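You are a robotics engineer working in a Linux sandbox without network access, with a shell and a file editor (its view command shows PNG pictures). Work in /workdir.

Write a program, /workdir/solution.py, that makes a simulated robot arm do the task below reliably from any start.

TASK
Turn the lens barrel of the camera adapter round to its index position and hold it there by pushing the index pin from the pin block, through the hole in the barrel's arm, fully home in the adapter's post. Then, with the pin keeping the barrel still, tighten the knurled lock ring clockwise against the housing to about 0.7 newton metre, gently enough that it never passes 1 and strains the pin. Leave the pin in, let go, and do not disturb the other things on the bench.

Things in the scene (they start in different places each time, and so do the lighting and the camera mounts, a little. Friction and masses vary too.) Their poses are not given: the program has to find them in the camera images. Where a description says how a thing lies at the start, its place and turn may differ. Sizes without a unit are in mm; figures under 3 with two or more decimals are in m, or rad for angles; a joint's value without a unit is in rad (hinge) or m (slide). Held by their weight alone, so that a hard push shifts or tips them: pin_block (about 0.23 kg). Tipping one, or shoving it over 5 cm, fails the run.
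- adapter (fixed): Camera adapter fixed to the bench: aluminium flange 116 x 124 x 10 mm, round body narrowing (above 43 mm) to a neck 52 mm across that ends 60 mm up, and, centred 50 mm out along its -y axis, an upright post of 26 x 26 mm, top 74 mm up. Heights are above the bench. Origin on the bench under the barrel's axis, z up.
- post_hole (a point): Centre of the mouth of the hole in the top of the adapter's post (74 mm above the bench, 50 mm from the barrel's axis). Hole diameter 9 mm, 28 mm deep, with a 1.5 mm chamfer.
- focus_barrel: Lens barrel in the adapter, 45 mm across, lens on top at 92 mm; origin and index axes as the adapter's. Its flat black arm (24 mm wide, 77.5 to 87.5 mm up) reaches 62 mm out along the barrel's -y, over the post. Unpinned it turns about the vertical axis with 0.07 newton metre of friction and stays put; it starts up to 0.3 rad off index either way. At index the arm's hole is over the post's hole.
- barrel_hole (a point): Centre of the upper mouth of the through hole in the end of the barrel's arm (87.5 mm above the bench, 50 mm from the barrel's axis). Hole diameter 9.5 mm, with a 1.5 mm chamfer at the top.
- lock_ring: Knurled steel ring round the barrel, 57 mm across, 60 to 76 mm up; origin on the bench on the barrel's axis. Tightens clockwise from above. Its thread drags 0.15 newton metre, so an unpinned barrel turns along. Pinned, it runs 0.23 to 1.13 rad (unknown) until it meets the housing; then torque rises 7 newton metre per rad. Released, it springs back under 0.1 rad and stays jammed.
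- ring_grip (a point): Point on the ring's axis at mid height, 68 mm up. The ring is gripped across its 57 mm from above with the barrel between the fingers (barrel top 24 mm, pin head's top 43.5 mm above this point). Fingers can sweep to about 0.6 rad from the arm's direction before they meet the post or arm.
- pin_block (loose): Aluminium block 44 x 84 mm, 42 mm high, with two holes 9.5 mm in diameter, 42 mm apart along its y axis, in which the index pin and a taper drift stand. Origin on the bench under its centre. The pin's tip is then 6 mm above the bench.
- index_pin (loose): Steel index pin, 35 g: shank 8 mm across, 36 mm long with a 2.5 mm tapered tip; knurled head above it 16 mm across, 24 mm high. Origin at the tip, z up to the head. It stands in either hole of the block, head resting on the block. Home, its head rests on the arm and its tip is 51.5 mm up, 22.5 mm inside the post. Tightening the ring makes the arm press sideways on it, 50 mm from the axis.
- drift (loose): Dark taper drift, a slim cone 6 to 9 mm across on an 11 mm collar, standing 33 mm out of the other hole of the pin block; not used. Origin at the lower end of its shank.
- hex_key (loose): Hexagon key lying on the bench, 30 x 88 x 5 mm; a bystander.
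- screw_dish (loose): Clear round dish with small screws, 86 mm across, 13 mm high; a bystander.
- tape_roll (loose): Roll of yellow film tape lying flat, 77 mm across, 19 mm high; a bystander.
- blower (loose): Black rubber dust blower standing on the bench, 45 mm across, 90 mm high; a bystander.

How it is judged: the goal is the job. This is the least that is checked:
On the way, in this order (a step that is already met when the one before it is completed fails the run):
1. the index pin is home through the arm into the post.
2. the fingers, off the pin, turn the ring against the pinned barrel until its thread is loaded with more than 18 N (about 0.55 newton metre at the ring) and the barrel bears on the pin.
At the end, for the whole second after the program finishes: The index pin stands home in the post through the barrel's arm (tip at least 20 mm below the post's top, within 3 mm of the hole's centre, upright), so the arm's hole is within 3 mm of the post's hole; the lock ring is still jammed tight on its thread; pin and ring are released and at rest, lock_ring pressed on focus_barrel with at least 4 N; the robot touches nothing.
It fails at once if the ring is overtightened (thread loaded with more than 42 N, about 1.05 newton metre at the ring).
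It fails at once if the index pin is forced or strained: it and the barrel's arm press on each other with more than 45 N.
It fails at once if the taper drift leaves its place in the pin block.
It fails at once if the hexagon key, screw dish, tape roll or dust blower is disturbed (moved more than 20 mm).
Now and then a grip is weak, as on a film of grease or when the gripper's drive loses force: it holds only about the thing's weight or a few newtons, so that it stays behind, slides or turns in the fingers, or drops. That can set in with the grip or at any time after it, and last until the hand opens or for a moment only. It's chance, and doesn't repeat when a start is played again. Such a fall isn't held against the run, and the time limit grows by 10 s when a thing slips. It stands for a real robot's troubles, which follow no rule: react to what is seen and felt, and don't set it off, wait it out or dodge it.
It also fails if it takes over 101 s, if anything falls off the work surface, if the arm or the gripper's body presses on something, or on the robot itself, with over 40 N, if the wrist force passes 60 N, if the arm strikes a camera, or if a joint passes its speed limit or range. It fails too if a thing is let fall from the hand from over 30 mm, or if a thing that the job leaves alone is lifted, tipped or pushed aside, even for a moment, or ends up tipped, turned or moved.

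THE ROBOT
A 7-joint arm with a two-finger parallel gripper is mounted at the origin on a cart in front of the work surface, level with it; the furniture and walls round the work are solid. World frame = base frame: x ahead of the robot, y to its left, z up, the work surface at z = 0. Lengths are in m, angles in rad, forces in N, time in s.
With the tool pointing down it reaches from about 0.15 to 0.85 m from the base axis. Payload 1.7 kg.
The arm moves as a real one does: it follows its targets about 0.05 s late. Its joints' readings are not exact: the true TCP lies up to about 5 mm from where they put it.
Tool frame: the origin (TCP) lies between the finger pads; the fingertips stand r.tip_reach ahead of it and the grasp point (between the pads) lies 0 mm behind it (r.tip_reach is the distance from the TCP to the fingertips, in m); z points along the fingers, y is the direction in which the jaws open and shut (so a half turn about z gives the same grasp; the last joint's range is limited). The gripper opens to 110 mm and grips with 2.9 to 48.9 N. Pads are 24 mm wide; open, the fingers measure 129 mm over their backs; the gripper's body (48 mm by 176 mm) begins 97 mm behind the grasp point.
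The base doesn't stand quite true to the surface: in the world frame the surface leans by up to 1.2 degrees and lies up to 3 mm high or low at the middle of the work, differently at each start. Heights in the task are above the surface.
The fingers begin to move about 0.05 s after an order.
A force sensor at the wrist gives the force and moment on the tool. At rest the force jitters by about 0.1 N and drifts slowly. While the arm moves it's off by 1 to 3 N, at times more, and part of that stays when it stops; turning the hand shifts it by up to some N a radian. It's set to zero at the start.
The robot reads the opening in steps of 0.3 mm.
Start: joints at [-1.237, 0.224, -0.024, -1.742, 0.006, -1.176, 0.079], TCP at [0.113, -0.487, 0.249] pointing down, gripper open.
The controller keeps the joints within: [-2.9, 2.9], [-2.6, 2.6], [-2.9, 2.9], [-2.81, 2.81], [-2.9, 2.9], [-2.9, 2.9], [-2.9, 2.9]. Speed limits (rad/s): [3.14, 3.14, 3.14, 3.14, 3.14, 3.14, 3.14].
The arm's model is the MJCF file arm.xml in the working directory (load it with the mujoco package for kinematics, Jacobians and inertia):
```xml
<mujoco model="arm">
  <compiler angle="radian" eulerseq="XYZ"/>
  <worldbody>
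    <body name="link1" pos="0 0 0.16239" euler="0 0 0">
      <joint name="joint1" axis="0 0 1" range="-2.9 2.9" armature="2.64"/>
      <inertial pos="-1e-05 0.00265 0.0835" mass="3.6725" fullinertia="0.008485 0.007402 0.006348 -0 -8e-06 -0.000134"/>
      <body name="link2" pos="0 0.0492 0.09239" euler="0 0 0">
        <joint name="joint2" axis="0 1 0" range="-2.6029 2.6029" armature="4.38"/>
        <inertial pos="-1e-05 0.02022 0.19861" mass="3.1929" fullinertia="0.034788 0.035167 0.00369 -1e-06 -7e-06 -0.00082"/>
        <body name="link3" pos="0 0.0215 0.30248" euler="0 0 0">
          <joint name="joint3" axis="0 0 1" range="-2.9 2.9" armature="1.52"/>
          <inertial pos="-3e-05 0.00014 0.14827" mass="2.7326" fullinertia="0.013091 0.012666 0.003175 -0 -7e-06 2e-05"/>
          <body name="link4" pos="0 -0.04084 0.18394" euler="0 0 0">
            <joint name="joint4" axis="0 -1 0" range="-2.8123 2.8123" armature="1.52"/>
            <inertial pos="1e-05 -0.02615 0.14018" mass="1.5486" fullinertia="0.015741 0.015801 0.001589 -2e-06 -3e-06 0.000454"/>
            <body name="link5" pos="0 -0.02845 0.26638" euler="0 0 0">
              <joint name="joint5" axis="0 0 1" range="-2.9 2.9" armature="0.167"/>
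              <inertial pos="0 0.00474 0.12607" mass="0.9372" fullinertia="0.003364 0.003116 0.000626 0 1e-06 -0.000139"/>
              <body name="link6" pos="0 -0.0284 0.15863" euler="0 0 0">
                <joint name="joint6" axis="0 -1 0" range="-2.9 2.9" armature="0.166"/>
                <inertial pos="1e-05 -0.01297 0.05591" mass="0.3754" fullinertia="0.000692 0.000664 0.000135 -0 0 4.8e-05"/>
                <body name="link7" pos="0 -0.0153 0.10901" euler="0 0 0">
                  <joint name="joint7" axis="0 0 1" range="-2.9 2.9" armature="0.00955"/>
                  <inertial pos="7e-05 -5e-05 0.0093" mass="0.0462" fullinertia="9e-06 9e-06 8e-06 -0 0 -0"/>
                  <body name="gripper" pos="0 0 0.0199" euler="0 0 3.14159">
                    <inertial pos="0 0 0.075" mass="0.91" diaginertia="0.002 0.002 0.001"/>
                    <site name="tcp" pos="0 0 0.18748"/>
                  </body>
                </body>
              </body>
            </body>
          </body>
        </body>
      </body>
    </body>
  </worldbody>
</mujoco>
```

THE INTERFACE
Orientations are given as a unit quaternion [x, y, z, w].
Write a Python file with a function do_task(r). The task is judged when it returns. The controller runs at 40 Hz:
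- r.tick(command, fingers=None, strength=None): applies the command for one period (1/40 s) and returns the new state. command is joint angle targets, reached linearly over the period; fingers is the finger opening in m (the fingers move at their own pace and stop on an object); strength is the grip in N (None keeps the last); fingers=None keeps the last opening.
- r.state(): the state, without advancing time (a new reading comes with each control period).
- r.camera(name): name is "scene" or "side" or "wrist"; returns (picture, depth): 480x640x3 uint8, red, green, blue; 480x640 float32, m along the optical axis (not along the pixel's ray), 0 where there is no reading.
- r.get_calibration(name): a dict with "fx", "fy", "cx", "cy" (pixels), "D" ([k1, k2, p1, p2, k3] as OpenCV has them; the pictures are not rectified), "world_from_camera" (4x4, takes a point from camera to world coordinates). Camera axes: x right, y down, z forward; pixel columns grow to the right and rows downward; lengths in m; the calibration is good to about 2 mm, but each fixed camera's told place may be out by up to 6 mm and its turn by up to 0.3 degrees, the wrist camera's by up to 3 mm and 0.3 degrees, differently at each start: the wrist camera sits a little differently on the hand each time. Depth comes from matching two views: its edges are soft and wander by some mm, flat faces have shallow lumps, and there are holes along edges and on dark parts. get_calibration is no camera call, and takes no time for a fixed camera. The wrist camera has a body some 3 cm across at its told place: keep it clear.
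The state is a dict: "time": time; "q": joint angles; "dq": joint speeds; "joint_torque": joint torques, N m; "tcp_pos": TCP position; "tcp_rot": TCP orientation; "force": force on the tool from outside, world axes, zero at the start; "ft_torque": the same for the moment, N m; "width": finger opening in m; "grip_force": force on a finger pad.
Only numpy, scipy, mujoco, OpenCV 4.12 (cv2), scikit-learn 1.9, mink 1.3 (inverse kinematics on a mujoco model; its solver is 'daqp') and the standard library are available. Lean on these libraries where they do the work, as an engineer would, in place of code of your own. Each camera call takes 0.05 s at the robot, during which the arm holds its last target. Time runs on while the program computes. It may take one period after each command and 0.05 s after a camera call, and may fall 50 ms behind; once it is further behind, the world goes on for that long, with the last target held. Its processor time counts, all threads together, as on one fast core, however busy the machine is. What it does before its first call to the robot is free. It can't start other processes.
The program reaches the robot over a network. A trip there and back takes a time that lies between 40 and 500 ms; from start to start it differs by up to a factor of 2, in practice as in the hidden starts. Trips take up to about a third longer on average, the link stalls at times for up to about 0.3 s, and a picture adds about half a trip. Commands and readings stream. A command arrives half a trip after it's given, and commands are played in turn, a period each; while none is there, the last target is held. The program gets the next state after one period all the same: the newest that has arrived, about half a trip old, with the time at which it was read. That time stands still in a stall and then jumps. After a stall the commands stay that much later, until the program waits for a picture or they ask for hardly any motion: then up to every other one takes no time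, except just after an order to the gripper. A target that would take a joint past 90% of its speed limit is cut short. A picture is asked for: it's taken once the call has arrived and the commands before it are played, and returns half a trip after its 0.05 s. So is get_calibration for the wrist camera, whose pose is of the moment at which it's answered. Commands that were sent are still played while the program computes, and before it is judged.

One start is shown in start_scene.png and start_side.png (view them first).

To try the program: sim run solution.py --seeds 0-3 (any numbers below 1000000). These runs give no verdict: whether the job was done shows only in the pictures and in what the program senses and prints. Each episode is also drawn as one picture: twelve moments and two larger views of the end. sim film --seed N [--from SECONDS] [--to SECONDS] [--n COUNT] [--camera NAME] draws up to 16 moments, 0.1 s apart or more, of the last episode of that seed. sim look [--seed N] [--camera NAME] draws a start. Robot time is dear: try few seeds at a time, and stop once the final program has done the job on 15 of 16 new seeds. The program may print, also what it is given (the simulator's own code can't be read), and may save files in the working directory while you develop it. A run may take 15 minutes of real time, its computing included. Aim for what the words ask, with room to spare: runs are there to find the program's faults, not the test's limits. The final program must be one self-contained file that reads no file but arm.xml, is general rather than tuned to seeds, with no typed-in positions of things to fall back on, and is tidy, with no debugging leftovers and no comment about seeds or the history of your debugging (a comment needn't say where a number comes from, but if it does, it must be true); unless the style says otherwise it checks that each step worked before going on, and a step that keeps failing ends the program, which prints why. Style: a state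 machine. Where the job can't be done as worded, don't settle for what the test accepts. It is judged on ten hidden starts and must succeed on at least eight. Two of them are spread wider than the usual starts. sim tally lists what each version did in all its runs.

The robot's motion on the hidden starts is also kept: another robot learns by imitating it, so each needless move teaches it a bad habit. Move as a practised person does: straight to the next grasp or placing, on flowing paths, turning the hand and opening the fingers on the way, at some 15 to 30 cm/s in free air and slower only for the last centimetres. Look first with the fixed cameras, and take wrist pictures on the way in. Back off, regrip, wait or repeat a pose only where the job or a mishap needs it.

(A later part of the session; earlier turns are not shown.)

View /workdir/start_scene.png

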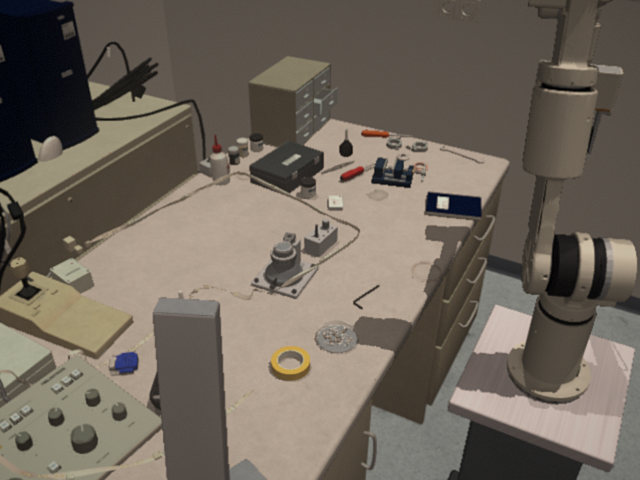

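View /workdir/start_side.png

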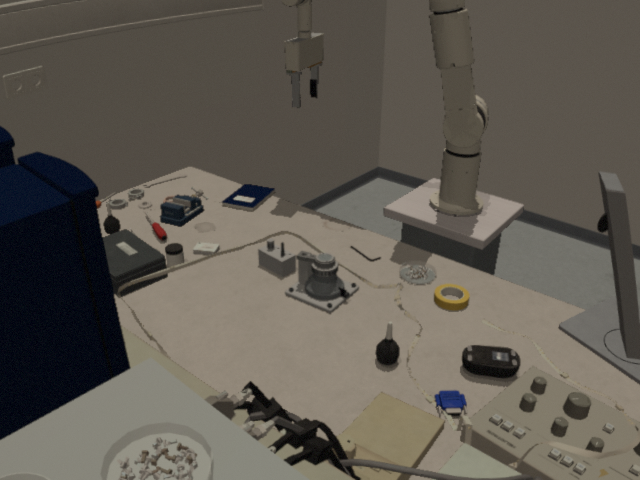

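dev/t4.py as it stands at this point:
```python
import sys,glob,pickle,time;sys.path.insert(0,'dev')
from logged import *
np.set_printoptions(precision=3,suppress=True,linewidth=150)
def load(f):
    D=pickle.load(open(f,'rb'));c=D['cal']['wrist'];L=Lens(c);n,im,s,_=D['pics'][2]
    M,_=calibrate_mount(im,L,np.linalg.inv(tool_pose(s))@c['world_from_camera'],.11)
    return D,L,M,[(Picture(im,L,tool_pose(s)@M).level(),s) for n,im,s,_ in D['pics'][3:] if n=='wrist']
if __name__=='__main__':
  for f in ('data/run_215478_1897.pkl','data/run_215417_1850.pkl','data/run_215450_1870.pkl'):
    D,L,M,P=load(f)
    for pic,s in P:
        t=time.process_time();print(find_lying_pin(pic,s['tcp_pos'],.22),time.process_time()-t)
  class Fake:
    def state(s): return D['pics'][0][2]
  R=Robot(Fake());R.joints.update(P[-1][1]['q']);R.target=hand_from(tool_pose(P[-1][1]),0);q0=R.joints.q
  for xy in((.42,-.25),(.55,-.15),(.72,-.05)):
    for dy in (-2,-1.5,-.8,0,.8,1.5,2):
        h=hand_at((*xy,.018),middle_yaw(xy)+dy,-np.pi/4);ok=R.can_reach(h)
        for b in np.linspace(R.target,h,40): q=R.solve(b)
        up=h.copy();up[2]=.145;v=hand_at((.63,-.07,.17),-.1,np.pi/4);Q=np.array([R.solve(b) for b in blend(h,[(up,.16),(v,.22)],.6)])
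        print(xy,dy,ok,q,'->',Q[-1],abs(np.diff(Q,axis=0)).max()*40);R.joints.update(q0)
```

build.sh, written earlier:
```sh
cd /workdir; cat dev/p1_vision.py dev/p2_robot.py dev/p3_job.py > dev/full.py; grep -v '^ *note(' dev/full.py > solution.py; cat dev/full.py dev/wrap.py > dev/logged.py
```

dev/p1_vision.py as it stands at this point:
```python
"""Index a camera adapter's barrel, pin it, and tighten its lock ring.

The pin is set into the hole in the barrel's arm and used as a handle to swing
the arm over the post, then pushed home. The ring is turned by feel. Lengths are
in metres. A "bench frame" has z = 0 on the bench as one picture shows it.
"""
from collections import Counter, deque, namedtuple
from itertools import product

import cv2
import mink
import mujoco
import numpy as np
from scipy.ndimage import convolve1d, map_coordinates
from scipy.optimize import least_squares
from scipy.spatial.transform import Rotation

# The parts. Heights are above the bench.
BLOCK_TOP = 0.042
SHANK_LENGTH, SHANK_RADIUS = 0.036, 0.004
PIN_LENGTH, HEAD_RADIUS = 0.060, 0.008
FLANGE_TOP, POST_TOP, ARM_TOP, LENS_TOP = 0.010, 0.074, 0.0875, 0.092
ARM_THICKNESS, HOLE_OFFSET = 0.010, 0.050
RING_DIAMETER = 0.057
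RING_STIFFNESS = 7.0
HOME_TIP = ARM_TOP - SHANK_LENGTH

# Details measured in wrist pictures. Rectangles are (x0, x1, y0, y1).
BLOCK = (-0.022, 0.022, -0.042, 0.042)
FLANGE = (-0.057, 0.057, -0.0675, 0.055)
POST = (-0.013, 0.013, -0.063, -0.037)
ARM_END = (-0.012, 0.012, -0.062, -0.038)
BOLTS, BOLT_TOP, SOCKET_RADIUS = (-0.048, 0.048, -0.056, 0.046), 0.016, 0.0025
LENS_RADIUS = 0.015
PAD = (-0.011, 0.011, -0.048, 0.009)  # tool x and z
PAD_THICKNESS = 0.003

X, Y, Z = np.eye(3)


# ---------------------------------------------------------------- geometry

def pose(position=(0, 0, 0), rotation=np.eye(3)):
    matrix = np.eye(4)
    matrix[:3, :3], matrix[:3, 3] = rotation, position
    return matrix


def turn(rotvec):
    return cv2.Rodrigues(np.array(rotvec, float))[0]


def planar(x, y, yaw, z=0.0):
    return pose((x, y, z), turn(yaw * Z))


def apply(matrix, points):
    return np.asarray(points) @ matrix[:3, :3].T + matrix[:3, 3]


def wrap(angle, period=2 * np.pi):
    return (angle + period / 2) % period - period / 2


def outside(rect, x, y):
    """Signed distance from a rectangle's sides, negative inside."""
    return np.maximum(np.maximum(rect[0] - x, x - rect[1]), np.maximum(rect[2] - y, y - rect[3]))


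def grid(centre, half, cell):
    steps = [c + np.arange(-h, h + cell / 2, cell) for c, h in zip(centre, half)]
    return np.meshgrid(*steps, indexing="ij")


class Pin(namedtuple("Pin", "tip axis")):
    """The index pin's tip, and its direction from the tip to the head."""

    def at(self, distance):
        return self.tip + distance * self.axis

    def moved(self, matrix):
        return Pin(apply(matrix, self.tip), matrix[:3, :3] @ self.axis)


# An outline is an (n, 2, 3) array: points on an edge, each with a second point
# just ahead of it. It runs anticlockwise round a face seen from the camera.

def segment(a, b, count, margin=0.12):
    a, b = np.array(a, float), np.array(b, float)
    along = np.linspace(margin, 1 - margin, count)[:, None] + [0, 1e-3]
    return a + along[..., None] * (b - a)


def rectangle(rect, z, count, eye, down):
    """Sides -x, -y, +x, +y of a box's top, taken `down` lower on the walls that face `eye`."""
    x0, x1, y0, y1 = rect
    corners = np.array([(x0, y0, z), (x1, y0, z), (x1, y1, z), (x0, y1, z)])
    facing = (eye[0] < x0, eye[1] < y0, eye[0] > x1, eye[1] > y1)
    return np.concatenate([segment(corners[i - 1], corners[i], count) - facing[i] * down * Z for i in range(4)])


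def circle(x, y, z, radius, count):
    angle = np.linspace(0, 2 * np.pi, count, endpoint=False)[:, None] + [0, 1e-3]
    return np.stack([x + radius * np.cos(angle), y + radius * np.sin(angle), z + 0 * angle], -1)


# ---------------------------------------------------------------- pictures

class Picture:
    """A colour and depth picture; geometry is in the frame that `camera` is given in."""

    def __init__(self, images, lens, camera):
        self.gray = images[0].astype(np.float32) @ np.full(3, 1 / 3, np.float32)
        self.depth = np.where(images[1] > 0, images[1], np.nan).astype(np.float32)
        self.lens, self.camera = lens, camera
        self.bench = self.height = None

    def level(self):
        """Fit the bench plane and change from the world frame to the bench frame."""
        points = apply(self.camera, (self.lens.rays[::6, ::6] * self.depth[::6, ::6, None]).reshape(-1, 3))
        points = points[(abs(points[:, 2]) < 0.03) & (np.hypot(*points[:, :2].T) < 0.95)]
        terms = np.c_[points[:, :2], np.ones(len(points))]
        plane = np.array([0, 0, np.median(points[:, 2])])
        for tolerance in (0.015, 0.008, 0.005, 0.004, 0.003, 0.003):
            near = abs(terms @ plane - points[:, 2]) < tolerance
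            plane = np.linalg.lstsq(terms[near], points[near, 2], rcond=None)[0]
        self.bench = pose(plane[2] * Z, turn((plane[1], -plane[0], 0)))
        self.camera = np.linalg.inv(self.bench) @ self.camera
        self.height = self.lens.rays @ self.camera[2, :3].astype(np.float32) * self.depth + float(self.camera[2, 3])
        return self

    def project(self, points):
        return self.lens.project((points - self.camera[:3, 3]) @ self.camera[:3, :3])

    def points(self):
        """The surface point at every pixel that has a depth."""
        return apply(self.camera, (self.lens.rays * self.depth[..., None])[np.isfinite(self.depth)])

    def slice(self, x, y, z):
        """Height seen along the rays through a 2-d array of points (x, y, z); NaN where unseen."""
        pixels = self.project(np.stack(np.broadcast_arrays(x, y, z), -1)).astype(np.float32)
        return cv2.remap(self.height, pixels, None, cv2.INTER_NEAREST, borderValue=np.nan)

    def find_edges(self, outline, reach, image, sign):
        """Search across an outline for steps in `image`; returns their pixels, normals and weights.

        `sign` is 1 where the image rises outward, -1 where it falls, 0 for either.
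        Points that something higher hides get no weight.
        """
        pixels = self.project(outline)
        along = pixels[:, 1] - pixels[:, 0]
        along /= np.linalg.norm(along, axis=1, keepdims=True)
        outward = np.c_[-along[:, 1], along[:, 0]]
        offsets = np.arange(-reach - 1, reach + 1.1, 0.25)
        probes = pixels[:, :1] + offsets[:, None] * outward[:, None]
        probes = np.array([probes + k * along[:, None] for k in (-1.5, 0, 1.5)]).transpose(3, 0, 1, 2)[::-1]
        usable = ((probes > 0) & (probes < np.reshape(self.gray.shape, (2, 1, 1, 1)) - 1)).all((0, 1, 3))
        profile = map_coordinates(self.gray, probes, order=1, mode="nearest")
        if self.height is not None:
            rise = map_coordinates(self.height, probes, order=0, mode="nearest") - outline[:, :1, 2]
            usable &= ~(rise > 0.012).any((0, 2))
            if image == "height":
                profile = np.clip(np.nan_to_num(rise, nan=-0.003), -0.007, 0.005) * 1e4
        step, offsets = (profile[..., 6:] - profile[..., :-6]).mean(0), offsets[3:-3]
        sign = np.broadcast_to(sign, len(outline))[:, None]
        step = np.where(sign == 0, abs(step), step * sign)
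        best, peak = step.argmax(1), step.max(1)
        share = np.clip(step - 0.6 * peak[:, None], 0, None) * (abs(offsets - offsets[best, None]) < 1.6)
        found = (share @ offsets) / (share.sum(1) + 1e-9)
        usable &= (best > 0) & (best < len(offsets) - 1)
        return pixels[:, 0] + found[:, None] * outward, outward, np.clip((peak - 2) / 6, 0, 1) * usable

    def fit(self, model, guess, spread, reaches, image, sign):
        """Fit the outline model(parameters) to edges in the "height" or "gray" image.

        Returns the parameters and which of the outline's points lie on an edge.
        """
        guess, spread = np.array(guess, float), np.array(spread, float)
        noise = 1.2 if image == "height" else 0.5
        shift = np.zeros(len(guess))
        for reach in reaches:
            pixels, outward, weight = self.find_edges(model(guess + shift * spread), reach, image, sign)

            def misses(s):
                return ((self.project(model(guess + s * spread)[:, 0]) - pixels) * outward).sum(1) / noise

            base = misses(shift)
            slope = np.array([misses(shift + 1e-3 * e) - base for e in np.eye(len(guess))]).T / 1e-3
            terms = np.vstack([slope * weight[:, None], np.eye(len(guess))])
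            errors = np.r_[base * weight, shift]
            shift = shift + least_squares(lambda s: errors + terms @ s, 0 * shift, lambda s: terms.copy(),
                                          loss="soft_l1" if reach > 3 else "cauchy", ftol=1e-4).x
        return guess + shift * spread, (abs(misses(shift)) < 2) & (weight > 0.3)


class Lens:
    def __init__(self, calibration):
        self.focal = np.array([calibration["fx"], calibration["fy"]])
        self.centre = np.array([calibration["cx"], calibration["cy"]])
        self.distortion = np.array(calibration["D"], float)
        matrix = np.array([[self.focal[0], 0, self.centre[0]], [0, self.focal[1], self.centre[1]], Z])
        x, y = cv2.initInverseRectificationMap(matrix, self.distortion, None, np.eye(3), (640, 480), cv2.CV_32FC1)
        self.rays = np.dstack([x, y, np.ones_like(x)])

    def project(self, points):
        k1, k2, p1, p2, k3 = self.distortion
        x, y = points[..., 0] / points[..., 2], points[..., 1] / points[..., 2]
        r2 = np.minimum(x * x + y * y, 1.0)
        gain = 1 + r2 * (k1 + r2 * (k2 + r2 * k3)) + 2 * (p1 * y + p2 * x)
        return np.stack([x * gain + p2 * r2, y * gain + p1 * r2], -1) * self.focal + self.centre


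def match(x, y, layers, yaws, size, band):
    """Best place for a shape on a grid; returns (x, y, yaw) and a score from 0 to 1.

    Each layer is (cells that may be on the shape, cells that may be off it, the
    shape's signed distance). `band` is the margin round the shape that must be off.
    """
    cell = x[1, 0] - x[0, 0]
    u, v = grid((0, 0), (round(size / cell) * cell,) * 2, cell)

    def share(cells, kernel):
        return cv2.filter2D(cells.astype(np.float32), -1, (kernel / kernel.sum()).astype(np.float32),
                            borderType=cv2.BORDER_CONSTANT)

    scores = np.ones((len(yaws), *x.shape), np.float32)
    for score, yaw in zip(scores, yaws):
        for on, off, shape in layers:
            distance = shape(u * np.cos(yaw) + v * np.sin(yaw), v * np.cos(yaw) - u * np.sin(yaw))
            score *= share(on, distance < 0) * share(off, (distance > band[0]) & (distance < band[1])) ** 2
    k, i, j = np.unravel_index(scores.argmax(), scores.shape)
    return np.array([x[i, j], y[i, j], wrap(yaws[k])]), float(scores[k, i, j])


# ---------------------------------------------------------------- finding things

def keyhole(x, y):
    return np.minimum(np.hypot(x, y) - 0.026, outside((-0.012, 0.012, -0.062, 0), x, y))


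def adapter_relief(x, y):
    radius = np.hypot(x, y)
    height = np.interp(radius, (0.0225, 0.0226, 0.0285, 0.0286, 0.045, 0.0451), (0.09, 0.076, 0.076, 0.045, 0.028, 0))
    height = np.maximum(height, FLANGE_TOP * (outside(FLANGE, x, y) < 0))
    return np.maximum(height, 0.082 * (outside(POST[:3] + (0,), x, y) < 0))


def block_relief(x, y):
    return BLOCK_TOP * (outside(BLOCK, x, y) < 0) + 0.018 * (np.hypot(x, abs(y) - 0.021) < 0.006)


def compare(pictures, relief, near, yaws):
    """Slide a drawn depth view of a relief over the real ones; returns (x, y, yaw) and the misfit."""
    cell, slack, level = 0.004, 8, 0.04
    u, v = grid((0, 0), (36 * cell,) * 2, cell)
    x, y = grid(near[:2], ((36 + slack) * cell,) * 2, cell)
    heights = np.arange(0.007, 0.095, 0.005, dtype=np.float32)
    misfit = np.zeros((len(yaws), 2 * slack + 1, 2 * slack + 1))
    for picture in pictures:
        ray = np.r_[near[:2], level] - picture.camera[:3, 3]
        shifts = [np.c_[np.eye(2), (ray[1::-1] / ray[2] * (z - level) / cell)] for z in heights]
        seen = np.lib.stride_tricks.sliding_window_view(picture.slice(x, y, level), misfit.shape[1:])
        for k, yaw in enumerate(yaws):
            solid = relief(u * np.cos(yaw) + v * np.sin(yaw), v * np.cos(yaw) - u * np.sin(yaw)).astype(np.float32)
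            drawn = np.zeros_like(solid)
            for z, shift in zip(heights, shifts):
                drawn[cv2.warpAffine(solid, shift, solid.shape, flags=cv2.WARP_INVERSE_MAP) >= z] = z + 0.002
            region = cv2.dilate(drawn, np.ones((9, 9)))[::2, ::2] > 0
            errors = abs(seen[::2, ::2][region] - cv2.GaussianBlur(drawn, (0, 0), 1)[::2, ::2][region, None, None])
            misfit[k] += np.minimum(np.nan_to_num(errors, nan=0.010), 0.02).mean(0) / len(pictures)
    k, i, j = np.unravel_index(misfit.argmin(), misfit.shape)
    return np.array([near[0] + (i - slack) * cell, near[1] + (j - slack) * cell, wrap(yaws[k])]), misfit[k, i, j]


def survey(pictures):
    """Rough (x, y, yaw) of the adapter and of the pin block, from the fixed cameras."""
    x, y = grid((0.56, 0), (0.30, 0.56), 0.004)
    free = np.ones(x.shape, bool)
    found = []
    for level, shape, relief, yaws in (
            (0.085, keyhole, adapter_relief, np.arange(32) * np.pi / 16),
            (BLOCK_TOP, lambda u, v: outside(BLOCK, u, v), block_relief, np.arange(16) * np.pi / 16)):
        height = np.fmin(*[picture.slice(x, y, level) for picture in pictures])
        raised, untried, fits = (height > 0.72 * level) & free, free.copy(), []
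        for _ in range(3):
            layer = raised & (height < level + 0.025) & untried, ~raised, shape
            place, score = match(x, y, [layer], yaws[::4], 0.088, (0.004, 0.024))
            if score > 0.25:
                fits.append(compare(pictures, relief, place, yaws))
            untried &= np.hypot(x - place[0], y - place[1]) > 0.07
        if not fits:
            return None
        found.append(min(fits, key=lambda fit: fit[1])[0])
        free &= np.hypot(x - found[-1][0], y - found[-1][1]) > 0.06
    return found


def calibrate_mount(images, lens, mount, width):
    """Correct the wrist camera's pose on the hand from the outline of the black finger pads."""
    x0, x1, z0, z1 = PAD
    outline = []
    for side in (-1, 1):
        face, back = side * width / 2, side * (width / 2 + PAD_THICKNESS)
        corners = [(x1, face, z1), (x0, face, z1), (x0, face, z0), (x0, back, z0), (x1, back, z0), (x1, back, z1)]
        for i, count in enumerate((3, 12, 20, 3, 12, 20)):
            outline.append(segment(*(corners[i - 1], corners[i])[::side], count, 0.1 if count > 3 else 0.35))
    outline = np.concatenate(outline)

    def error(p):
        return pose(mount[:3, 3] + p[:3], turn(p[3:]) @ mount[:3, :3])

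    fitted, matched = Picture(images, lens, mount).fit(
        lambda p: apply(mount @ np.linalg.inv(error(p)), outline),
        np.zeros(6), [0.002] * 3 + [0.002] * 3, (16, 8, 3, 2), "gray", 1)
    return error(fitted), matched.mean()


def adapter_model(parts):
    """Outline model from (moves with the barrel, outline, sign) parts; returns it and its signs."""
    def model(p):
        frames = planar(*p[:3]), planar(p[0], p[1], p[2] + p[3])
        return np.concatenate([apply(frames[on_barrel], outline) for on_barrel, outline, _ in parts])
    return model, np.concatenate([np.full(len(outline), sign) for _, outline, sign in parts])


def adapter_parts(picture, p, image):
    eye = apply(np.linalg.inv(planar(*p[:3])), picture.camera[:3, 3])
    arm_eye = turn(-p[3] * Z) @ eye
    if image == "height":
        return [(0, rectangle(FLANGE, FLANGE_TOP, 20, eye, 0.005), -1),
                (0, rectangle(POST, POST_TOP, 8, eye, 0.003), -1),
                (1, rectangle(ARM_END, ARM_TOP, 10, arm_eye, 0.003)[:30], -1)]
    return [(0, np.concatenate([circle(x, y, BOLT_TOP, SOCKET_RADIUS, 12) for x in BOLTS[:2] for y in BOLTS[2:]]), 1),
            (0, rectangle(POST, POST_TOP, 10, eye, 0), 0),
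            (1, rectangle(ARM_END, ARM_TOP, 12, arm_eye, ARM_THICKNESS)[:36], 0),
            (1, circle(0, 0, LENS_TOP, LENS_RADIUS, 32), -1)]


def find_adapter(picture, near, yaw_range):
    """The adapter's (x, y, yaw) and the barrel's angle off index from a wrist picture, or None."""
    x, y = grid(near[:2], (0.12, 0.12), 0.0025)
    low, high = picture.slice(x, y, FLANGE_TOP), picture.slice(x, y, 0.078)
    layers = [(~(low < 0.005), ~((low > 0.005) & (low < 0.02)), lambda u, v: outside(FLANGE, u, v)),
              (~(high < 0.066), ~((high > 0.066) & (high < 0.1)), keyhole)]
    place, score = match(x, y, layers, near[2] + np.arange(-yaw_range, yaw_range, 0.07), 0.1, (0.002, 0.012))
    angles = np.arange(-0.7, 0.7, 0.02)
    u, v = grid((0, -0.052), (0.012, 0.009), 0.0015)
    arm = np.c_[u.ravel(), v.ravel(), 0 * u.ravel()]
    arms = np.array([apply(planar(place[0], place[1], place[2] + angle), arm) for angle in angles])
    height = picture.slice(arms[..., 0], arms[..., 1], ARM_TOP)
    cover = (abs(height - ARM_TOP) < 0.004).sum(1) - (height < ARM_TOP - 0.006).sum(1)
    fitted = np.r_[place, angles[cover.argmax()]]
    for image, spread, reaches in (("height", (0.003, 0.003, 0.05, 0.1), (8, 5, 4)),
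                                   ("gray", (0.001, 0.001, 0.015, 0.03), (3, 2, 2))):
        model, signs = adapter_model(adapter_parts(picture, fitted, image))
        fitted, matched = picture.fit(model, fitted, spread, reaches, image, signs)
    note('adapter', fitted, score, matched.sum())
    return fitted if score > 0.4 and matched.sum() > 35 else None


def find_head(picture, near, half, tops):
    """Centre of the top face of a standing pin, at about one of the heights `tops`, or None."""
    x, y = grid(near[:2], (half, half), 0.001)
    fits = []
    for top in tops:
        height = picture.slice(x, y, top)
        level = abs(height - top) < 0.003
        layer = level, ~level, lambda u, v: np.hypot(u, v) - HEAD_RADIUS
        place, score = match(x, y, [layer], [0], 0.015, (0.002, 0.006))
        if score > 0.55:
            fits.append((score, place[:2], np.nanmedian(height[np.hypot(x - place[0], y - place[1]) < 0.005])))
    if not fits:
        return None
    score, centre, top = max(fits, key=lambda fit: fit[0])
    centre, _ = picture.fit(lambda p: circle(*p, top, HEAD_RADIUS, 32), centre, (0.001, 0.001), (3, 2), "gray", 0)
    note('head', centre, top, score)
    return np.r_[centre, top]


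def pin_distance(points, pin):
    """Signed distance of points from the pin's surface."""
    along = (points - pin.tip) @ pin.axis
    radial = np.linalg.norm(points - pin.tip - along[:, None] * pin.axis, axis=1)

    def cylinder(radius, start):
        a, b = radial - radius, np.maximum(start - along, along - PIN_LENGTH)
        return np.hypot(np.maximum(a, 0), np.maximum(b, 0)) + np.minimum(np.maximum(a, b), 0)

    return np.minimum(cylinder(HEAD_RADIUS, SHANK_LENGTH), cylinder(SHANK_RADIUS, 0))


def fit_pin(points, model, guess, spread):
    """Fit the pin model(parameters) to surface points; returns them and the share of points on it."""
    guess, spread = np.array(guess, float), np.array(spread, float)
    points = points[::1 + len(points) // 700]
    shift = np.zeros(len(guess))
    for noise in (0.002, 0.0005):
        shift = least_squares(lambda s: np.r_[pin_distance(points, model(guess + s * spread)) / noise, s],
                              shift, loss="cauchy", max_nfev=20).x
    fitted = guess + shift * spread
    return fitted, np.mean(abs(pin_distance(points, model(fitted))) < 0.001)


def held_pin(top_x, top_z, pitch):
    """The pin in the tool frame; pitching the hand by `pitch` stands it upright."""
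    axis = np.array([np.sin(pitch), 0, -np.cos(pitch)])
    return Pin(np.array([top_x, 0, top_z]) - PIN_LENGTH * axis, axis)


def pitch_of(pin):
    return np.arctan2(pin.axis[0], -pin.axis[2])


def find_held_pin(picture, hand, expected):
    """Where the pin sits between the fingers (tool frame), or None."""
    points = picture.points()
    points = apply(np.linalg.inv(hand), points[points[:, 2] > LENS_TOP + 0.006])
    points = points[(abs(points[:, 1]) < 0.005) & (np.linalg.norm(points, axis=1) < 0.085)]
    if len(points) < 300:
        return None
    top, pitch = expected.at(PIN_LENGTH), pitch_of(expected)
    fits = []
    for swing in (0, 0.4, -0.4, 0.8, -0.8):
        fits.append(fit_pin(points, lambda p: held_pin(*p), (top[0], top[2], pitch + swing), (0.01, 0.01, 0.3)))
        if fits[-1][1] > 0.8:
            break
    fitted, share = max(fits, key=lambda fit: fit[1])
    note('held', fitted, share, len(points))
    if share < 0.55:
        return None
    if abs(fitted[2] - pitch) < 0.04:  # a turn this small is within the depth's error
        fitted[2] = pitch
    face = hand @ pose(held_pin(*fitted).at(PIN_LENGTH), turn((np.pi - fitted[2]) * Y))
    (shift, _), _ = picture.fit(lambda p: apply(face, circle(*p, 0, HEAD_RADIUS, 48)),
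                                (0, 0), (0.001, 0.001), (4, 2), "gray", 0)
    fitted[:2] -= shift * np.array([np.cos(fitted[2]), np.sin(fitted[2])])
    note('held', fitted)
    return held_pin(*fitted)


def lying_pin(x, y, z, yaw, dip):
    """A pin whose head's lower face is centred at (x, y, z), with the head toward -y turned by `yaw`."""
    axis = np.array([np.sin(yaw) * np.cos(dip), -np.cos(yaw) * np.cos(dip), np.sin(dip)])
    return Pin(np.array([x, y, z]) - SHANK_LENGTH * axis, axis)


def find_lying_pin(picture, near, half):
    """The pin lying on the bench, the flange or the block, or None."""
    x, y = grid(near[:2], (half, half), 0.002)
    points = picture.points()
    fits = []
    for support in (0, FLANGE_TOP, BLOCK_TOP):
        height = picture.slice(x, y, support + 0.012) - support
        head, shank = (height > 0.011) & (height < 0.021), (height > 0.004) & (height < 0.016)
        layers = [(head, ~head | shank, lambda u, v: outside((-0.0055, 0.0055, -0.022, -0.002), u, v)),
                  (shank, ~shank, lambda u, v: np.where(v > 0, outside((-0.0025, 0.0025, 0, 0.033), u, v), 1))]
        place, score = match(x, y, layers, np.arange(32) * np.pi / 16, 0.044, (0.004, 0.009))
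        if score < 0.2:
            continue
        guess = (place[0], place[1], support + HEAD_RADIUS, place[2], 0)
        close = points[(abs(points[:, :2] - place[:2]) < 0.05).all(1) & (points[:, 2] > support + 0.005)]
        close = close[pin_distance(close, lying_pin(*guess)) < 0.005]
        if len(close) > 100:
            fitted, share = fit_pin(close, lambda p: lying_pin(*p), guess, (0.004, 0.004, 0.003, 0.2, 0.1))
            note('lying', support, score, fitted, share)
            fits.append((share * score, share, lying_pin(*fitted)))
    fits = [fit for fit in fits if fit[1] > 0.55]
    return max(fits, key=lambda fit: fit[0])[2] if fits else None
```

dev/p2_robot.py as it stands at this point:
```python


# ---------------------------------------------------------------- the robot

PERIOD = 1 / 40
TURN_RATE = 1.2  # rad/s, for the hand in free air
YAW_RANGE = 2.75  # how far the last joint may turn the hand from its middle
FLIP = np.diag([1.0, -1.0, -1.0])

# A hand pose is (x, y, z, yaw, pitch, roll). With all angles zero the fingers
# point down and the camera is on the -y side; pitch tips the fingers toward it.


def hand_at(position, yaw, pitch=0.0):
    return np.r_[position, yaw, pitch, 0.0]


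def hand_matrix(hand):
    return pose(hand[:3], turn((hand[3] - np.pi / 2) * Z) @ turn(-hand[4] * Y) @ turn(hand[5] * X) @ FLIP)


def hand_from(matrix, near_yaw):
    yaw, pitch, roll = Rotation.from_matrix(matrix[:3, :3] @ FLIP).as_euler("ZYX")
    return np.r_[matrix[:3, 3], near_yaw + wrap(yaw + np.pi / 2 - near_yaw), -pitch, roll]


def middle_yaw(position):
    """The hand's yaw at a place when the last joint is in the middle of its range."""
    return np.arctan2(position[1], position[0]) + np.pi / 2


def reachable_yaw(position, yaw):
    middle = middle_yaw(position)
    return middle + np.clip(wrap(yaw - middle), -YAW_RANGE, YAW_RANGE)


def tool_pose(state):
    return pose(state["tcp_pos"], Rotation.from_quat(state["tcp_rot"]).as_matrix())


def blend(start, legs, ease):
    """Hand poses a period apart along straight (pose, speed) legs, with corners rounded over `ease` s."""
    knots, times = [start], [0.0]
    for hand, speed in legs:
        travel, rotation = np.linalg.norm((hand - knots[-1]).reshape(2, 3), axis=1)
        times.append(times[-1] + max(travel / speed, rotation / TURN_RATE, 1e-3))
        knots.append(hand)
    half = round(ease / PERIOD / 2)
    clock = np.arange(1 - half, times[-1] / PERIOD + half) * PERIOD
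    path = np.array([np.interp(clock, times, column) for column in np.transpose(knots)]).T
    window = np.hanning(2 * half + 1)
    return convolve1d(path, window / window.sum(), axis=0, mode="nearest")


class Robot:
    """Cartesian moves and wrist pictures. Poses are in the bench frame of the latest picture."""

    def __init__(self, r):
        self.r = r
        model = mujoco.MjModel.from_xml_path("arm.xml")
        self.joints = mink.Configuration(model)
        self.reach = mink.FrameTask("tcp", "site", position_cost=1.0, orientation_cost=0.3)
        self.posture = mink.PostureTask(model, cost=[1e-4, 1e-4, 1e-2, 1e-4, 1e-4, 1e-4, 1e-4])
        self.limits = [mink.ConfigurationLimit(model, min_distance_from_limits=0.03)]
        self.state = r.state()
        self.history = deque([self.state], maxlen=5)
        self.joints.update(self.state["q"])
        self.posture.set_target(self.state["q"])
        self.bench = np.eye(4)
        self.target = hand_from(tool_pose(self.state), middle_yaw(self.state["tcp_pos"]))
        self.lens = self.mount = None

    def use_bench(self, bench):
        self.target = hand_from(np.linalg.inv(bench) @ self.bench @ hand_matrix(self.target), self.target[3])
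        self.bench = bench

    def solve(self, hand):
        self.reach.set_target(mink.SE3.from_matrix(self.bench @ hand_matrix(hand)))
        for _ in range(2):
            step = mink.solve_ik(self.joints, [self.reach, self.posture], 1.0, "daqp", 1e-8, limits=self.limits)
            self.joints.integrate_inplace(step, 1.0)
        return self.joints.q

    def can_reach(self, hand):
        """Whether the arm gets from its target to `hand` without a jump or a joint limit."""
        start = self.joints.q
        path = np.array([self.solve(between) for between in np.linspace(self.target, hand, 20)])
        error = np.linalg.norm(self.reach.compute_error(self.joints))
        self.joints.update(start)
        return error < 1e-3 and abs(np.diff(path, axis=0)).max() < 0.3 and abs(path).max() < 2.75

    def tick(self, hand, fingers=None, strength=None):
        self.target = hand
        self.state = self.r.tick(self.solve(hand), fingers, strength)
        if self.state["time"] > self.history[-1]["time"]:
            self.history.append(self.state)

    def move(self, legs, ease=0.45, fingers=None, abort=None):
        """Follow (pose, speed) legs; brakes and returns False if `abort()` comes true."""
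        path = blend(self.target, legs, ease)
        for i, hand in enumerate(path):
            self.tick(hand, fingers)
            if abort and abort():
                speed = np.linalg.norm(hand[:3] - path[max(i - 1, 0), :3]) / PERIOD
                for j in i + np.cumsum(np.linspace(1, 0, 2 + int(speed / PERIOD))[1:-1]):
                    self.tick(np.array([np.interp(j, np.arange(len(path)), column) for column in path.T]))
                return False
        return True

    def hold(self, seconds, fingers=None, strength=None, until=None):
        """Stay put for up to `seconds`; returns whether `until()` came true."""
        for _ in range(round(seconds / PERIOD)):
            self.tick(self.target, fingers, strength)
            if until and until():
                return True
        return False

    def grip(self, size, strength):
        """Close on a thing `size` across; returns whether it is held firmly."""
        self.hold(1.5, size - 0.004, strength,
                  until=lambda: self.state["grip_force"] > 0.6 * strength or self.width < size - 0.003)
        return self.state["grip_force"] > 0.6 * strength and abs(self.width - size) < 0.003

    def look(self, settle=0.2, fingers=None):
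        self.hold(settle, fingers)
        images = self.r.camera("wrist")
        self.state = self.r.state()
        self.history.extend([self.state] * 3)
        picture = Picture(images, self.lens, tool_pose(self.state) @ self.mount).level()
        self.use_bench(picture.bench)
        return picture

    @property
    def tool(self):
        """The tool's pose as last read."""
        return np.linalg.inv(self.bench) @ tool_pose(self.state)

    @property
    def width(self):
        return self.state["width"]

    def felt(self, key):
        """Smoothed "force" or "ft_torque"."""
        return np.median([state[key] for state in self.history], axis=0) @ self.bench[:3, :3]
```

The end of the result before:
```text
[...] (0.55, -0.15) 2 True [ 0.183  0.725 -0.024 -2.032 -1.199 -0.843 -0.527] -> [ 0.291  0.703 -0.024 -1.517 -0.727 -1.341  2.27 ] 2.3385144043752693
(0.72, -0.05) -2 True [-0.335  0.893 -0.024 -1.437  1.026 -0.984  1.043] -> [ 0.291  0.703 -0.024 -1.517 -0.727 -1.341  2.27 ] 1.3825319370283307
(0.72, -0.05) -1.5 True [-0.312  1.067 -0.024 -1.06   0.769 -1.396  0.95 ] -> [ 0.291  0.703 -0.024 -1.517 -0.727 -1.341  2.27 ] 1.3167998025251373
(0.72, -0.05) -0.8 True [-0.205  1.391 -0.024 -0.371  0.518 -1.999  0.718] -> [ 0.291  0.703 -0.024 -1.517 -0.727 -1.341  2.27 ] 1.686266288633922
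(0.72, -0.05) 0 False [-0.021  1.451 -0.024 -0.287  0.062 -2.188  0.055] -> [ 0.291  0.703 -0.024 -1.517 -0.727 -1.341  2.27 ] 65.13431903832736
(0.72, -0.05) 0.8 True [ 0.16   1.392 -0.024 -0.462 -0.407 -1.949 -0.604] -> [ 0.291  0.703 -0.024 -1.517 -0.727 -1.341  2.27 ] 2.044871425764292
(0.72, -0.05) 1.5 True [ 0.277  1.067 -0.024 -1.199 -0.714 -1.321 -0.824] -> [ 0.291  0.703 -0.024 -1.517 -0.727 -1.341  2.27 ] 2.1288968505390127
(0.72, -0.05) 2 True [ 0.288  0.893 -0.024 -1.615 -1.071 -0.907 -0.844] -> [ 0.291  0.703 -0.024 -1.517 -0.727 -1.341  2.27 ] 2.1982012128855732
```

```bash
cd /workdir; export OMP_NUM_THREADS=1 OPENBLAS_NUM_THREADS=1; python - <<'E'
s=open('dev/p1_vision.py').read()
a=s.index("def find_lying_pin")
s=s[:a]+'''def lying_score(picture, pin):
    """From 0 to 1: the picture shows the ridges of head and shank at their heights, and a drop beside them."""
    side = np.cross(Z, pin.axis)

    def rise(spans, across, up):
        points = np.array([pin.at(s) + a * side + up * Z for s in spans for a in across])
        return picture.slice(*points.T[..., None])[:, 0] - points[:, 2]

    head, shank = np.linspace(0.040, 0.056, 9), np.linspace(0.006, 0.028, 9)
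    ridges = [np.mean(abs(rise(head, (-0.002, 0, 0.002), HEAD_RADIUS - 0.0005)) < 0.0018),
              np.mean(abs(rise(shank, (-0.001, 0, 0.001), SHANK_RADIUS - 0.001)) < 0.0022)]
    flanks = [np.mean(np.r_[rise(head, [sign * 0.013], 0), rise(shank, [sign * 0.009], 0)] < -0.003) for sign in (-1, 1)]
    ends = np.mean(rise((-0.006, PIN_LENGTH + 0.006), (-0.002, 0, 0.002), 0) < -0.001)
    return np.prod(ridges) * max(flanks) * (2 + min(flanks) + ends) / 4


def find_lying_pin(picture, near, half):
    """The pin lying on the bench, the flange or the block, or None."""
    x, y = grid(near[:2], (half, half), 0.002)
    points = picture.points()
    best_score, best = 0.4, None
    for support in (0, FLANGE_TOP, BLOCK_TOP):
        height = picture.slice(x, y, support + 0.012) - support
        head, shank = (height > 0.012) & (height < 0.019), (height > 0.006) & (height < 0.015)
        low = height < 0.008
        likely = cv2.blur(head * 1.0, (4, 4)) ** 2 * cv2.blur(low * 1.0, (17, 17))
        for _ in range(8 if support == 0 else 3):
            i, j = np.unravel_index(likely.argmax(), likely.shape)
            if likely[i, j] < 0.15:
                break
            likely[np.hypot(x - x[i, j], y - y[i, j]) < 0.025] = 0
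            crop = np.s_[max(i - 28, 0):i + 29, max(j - 28, 0):j + 29]
            layers = [(head[crop], ~head[crop], lambda u, v: outside((-0.005, 0.005, -0.022, -0.002), u, v)),
                      (shank[crop], ~(head | shank)[crop],
                       lambda u, v: np.where(v > 0, outside((-0.0025, 0.0025, 0, 0.033), u, v), 1))]
            place, score = match(x[crop], y[crop], layers, np.arange(32) * np.pi / 16, 0.044, (0.004, 0.009))
            if score < 0.15:
                continue
            guess = (place[0], place[1], support + HEAD_RADIUS, place[2], 0)
            close = points[(abs(points[:, 0] - place[0]) < 0.05) & (points[:, 2] > support + 0.005)]
            close = close[pin_distance(close, lying_pin(*guess)) < 0.005]
            if len(close) > 100:
                pin = lying_pin(*fit_pin(close, lambda p: lying_pin(*p), guess, (0.004, 0.004, 0.003, 0.2, 0.1))[0])
                note('lying', support, score, lying_score(picture, pin), pin.at(0.036), pin.axis)
                if (score := lying_score(picture, pin)) > best_score:
                    best_score, best = score, pin
    return best
'''
open('dev/p1_vision.py','w').write(s)
s=open('dev/p2_robot.py').read()
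s=s.replace("travel, rotation = np.linalg.norm((hand - knots[-1]).reshape(2, 3), axis=1)","change = hand - knots[-1]\n        travel, rotation = np.linalg.norm(change[:3]), abs(change[3]) + 1.3 * abs(change[4])")
s=s.replace("without a jump or a joint limit.","without a jump, a joint limit or a straight elbow.").replace("return error < 1e-3 and abs(np.diff(path, axis=0)).max() < 0.3 and abs(path).max() < 2.75","return (error < 1e-3 and abs(np.diff(path, axis=0)).max() < 0.3\n                and abs(path[-1]).max() < 2.8 and abs(path[-1, 3]) > 0.7)")
open('dev/p2_robot.py','w').write(s)
E
sh dev/build.sh; python dev/t4.py | grep -v '\->'
```

```text
lying 0 0.3334 0.3086 [ 0.704 -0.074  0.007] [ 0.136 -0.991  0.009]
None 0.17468611000000006
lying 0 0.1845 0.1962 [0.688 0.001 0.007] [-0.329  0.944  0.017]
lying 0 0.2765 0.239 [ 0.63  -0.108  0.007] [-0.999 -0.045  0.016]
lying 0 0.2093 0.2027 [ 0.692 -0.094  0.008] [0.924 0.38  0.038]
lying 0.01 0.1627 0.0178 [ 0.68  -0.06   0.021] [ 0.184  0.982 -0.042]
lying 0.01 0.2008 0.0178 [ 0.68  -0.06   0.021] [ 0.184  0.982 -0.042]
lying 0.01 0.1517 0.0069 [ 0.615 -0.056  0.021] [ 0.616 -0.785 -0.064]
None 0.5926010239999999
lying 0 0.4821 0.2222 [0.709 0.068 0.008] [-0.541  0.841 -0.012]
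lying 0 0.1878 0.1389 [ 0.689 -0.001  0.007] [-0.304  0.953 -0.004]
lying 0 0.3121 0.2315 [ 0.594 -0.024  0.007] [-0.135  0.991  0.013]
lying 0 0.2314 0.1506 [ 0.692 -0.093  0.007] [0.913 0.407 0.015]
lying 0 0.2884 0.2195 [ 0.631 -0.108  0.007] [-0.999 -0.039  0.014]
None 0.717238048
lying 0 0.4093 0.25 [0.709 0.067 0.008] [-0.538  0.843 -0.01 ]
lying 0 0.2146 0.2315 [ 0.689 -0.001  0.007] [-0.302  0.953  0.001]
lying 0 0.3188 0.3009 [ 0.593 -0.023  0.007] [-0.122  0.992  0.014]
lying 0 0.2465 0.1942 [ 0.63  -0.107  0.007] [-1.    -0.019  0.011]
lying 0 0.2277 0.156 [ 0.692 -0.093  0.007] [0.927 0.374 0.015]
lying 0.01 0.157 0.0288 [ 0.68  -0.062  0.021] [ 0.235  0.971 -0.036]
None 0.7869264390000001
lying 0 0.1709 0.081 [ 0.598 -0.007  0.007] [-0.899 -0.432  0.076]
lying 0 0.2154 0.3352 [ 0.693 -0.094  0.007] [0.912 0.41  0.022]
lying 0 0.209 0.2462 [ 0.63  -0.107  0.007] [-0.998 -0.055  0.017]
lying 0.01 0.2399 0.0468 [ 0.627 -0.073  0.021] [-0.596  0.803 -0.022]
None 0.47085951199999965
lying 0 0.3418 0.2229 [ 0.625 -0.167  0.007] [-1.    -0.014  0.017]
lying 0 0.2711 0.2439 [ 0.615 -0.271  0.007] [-0.952  0.302  0.042]
lying 0.01 0.1983 0.0716 [ 0.616 -0.214  0.021] [ 0.21  -0.977 -0.043]
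lying 0.01 0.2372 0.0714 [ 0.616 -0.216  0.021] [ 0.317  0.948 -0.044]
None 0.5253498670000001
lying 0 0.2488 0.1709 [ 0.617 -0.166  0.007] [-0.998 -0.052  0.035]
lying 0 0.2546 0.2905 [ 0.679 -0.279  0.007] [0.995 0.094 0.027]
lying 0 0.2655 0.2601 [ 0.705 -0.192  0.007] [ 0.024  1.    -0.006]
lying 0 0.2178 0.1565 [ 0.614 -0.271  0.007] [-0.942  0.334  0.028]
lying 0 0.188 0.0926 [ 0.636 -0.35   0.007] [ 0.99   0.072 -0.121]
lying 0.01 0.1919 0.0 [ 0.504 -0.219  0.022] [-0.488 -0.871  0.055]
None 0.7923364040000003
lying 0 0.3579 0.198 [ 0.705 -0.191  0.007] [-0.01   1.     0.023]
lying 0 0.2353 0.2743 [ 0.679 -0.279  0.007] [0.998 0.061 0.027]
lying 0 0.1897 0.1134 [ 0.617 -0.166  0.007] [-0.997 -0.076  0.008]
lying 0 0.2171 0.2279 [ 0.615 -0.272  0.007] [-0.954  0.299  0.019]
lying 0 0.162 0.0 [ 0.512 -0.202  0.012] [0.267 0.961 0.075]
lying 0 0.1752 0.1235 [ 0.647 -0.351  0.007] [-0.985  0.089 -0.147]
None 0.8882829259999996
lying 0 0.3432 0.2058 [ 0.705 -0.187  0.007] [-0.024  1.     0.018]
lying 0 0.3504 0.2623 [ 0.625 -0.166  0.007] [-1.    -0.013  0.01 ]
lying 0 0.2368 0.1821 [ 0.615 -0.272  0.007] [-0.957  0.289  0.011]
lying 0 0.1691 0.0965 [ 0.697 -0.262  0.006] [-0.162 -0.986 -0.033]
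lying 0.01 0.1513 0.0439 [ 0.638 -0.183  0.021] [-0.67  -0.742 -0.014]
lying 0.01 0.1695 0.0514 [ 0.617 -0.22   0.022] [ 0.237  0.97  -0.05 ]
lying 0.01 0.1513 0.0439 [ 0.638 -0.183  0.021] [-0.67  -0.742 -0.014]
None 0.7027106210000005
lying 0.01 0.1733 0.0015 [ 0.548 -0.079  0.021] [0.032 0.999 0.017]
None 0.16435306999999977
lying 0 0.1926 0.0 [ 0.552 -0.089  0.011] [0.507 0.807 0.302]
lying 0.01 0.2909 0.0412 [ 0.537 -0.047  0.021] [0.216 0.976 0.009]
None 0.19337885299999957
lying 0 0.1683 0.0213 [ 0.524 -0.094  0.007] [-0.745  0.667  0.021]
lying 0.01 0.2606 0.0423 [ 0.538 -0.053  0.021] [ 0.073  0.997 -0.008]
None 0.1886354670000001
lying 0 0.1543 0.0171 [0.544 0.013 0.009] [-0.982 -0.068 -0.175]
lying 0 0.2459 0.2536 [ 0.592 -0.107  0.007] [ 0.999 -0.028  0.023]
lying 0 0.1965 0.1765 [ 0.53  -0.093  0.008] [-0.922  0.386  0.017]
lying 0.01 0.1768 0.0256 [ 0.54  -0.037  0.021] [ 0.344  0.938 -0.031]
lying 0.01 0.1876 0.0231 [ 0.54  -0.038  0.021] [ 0.337  0.941 -0.027]
None 0.532862605
```

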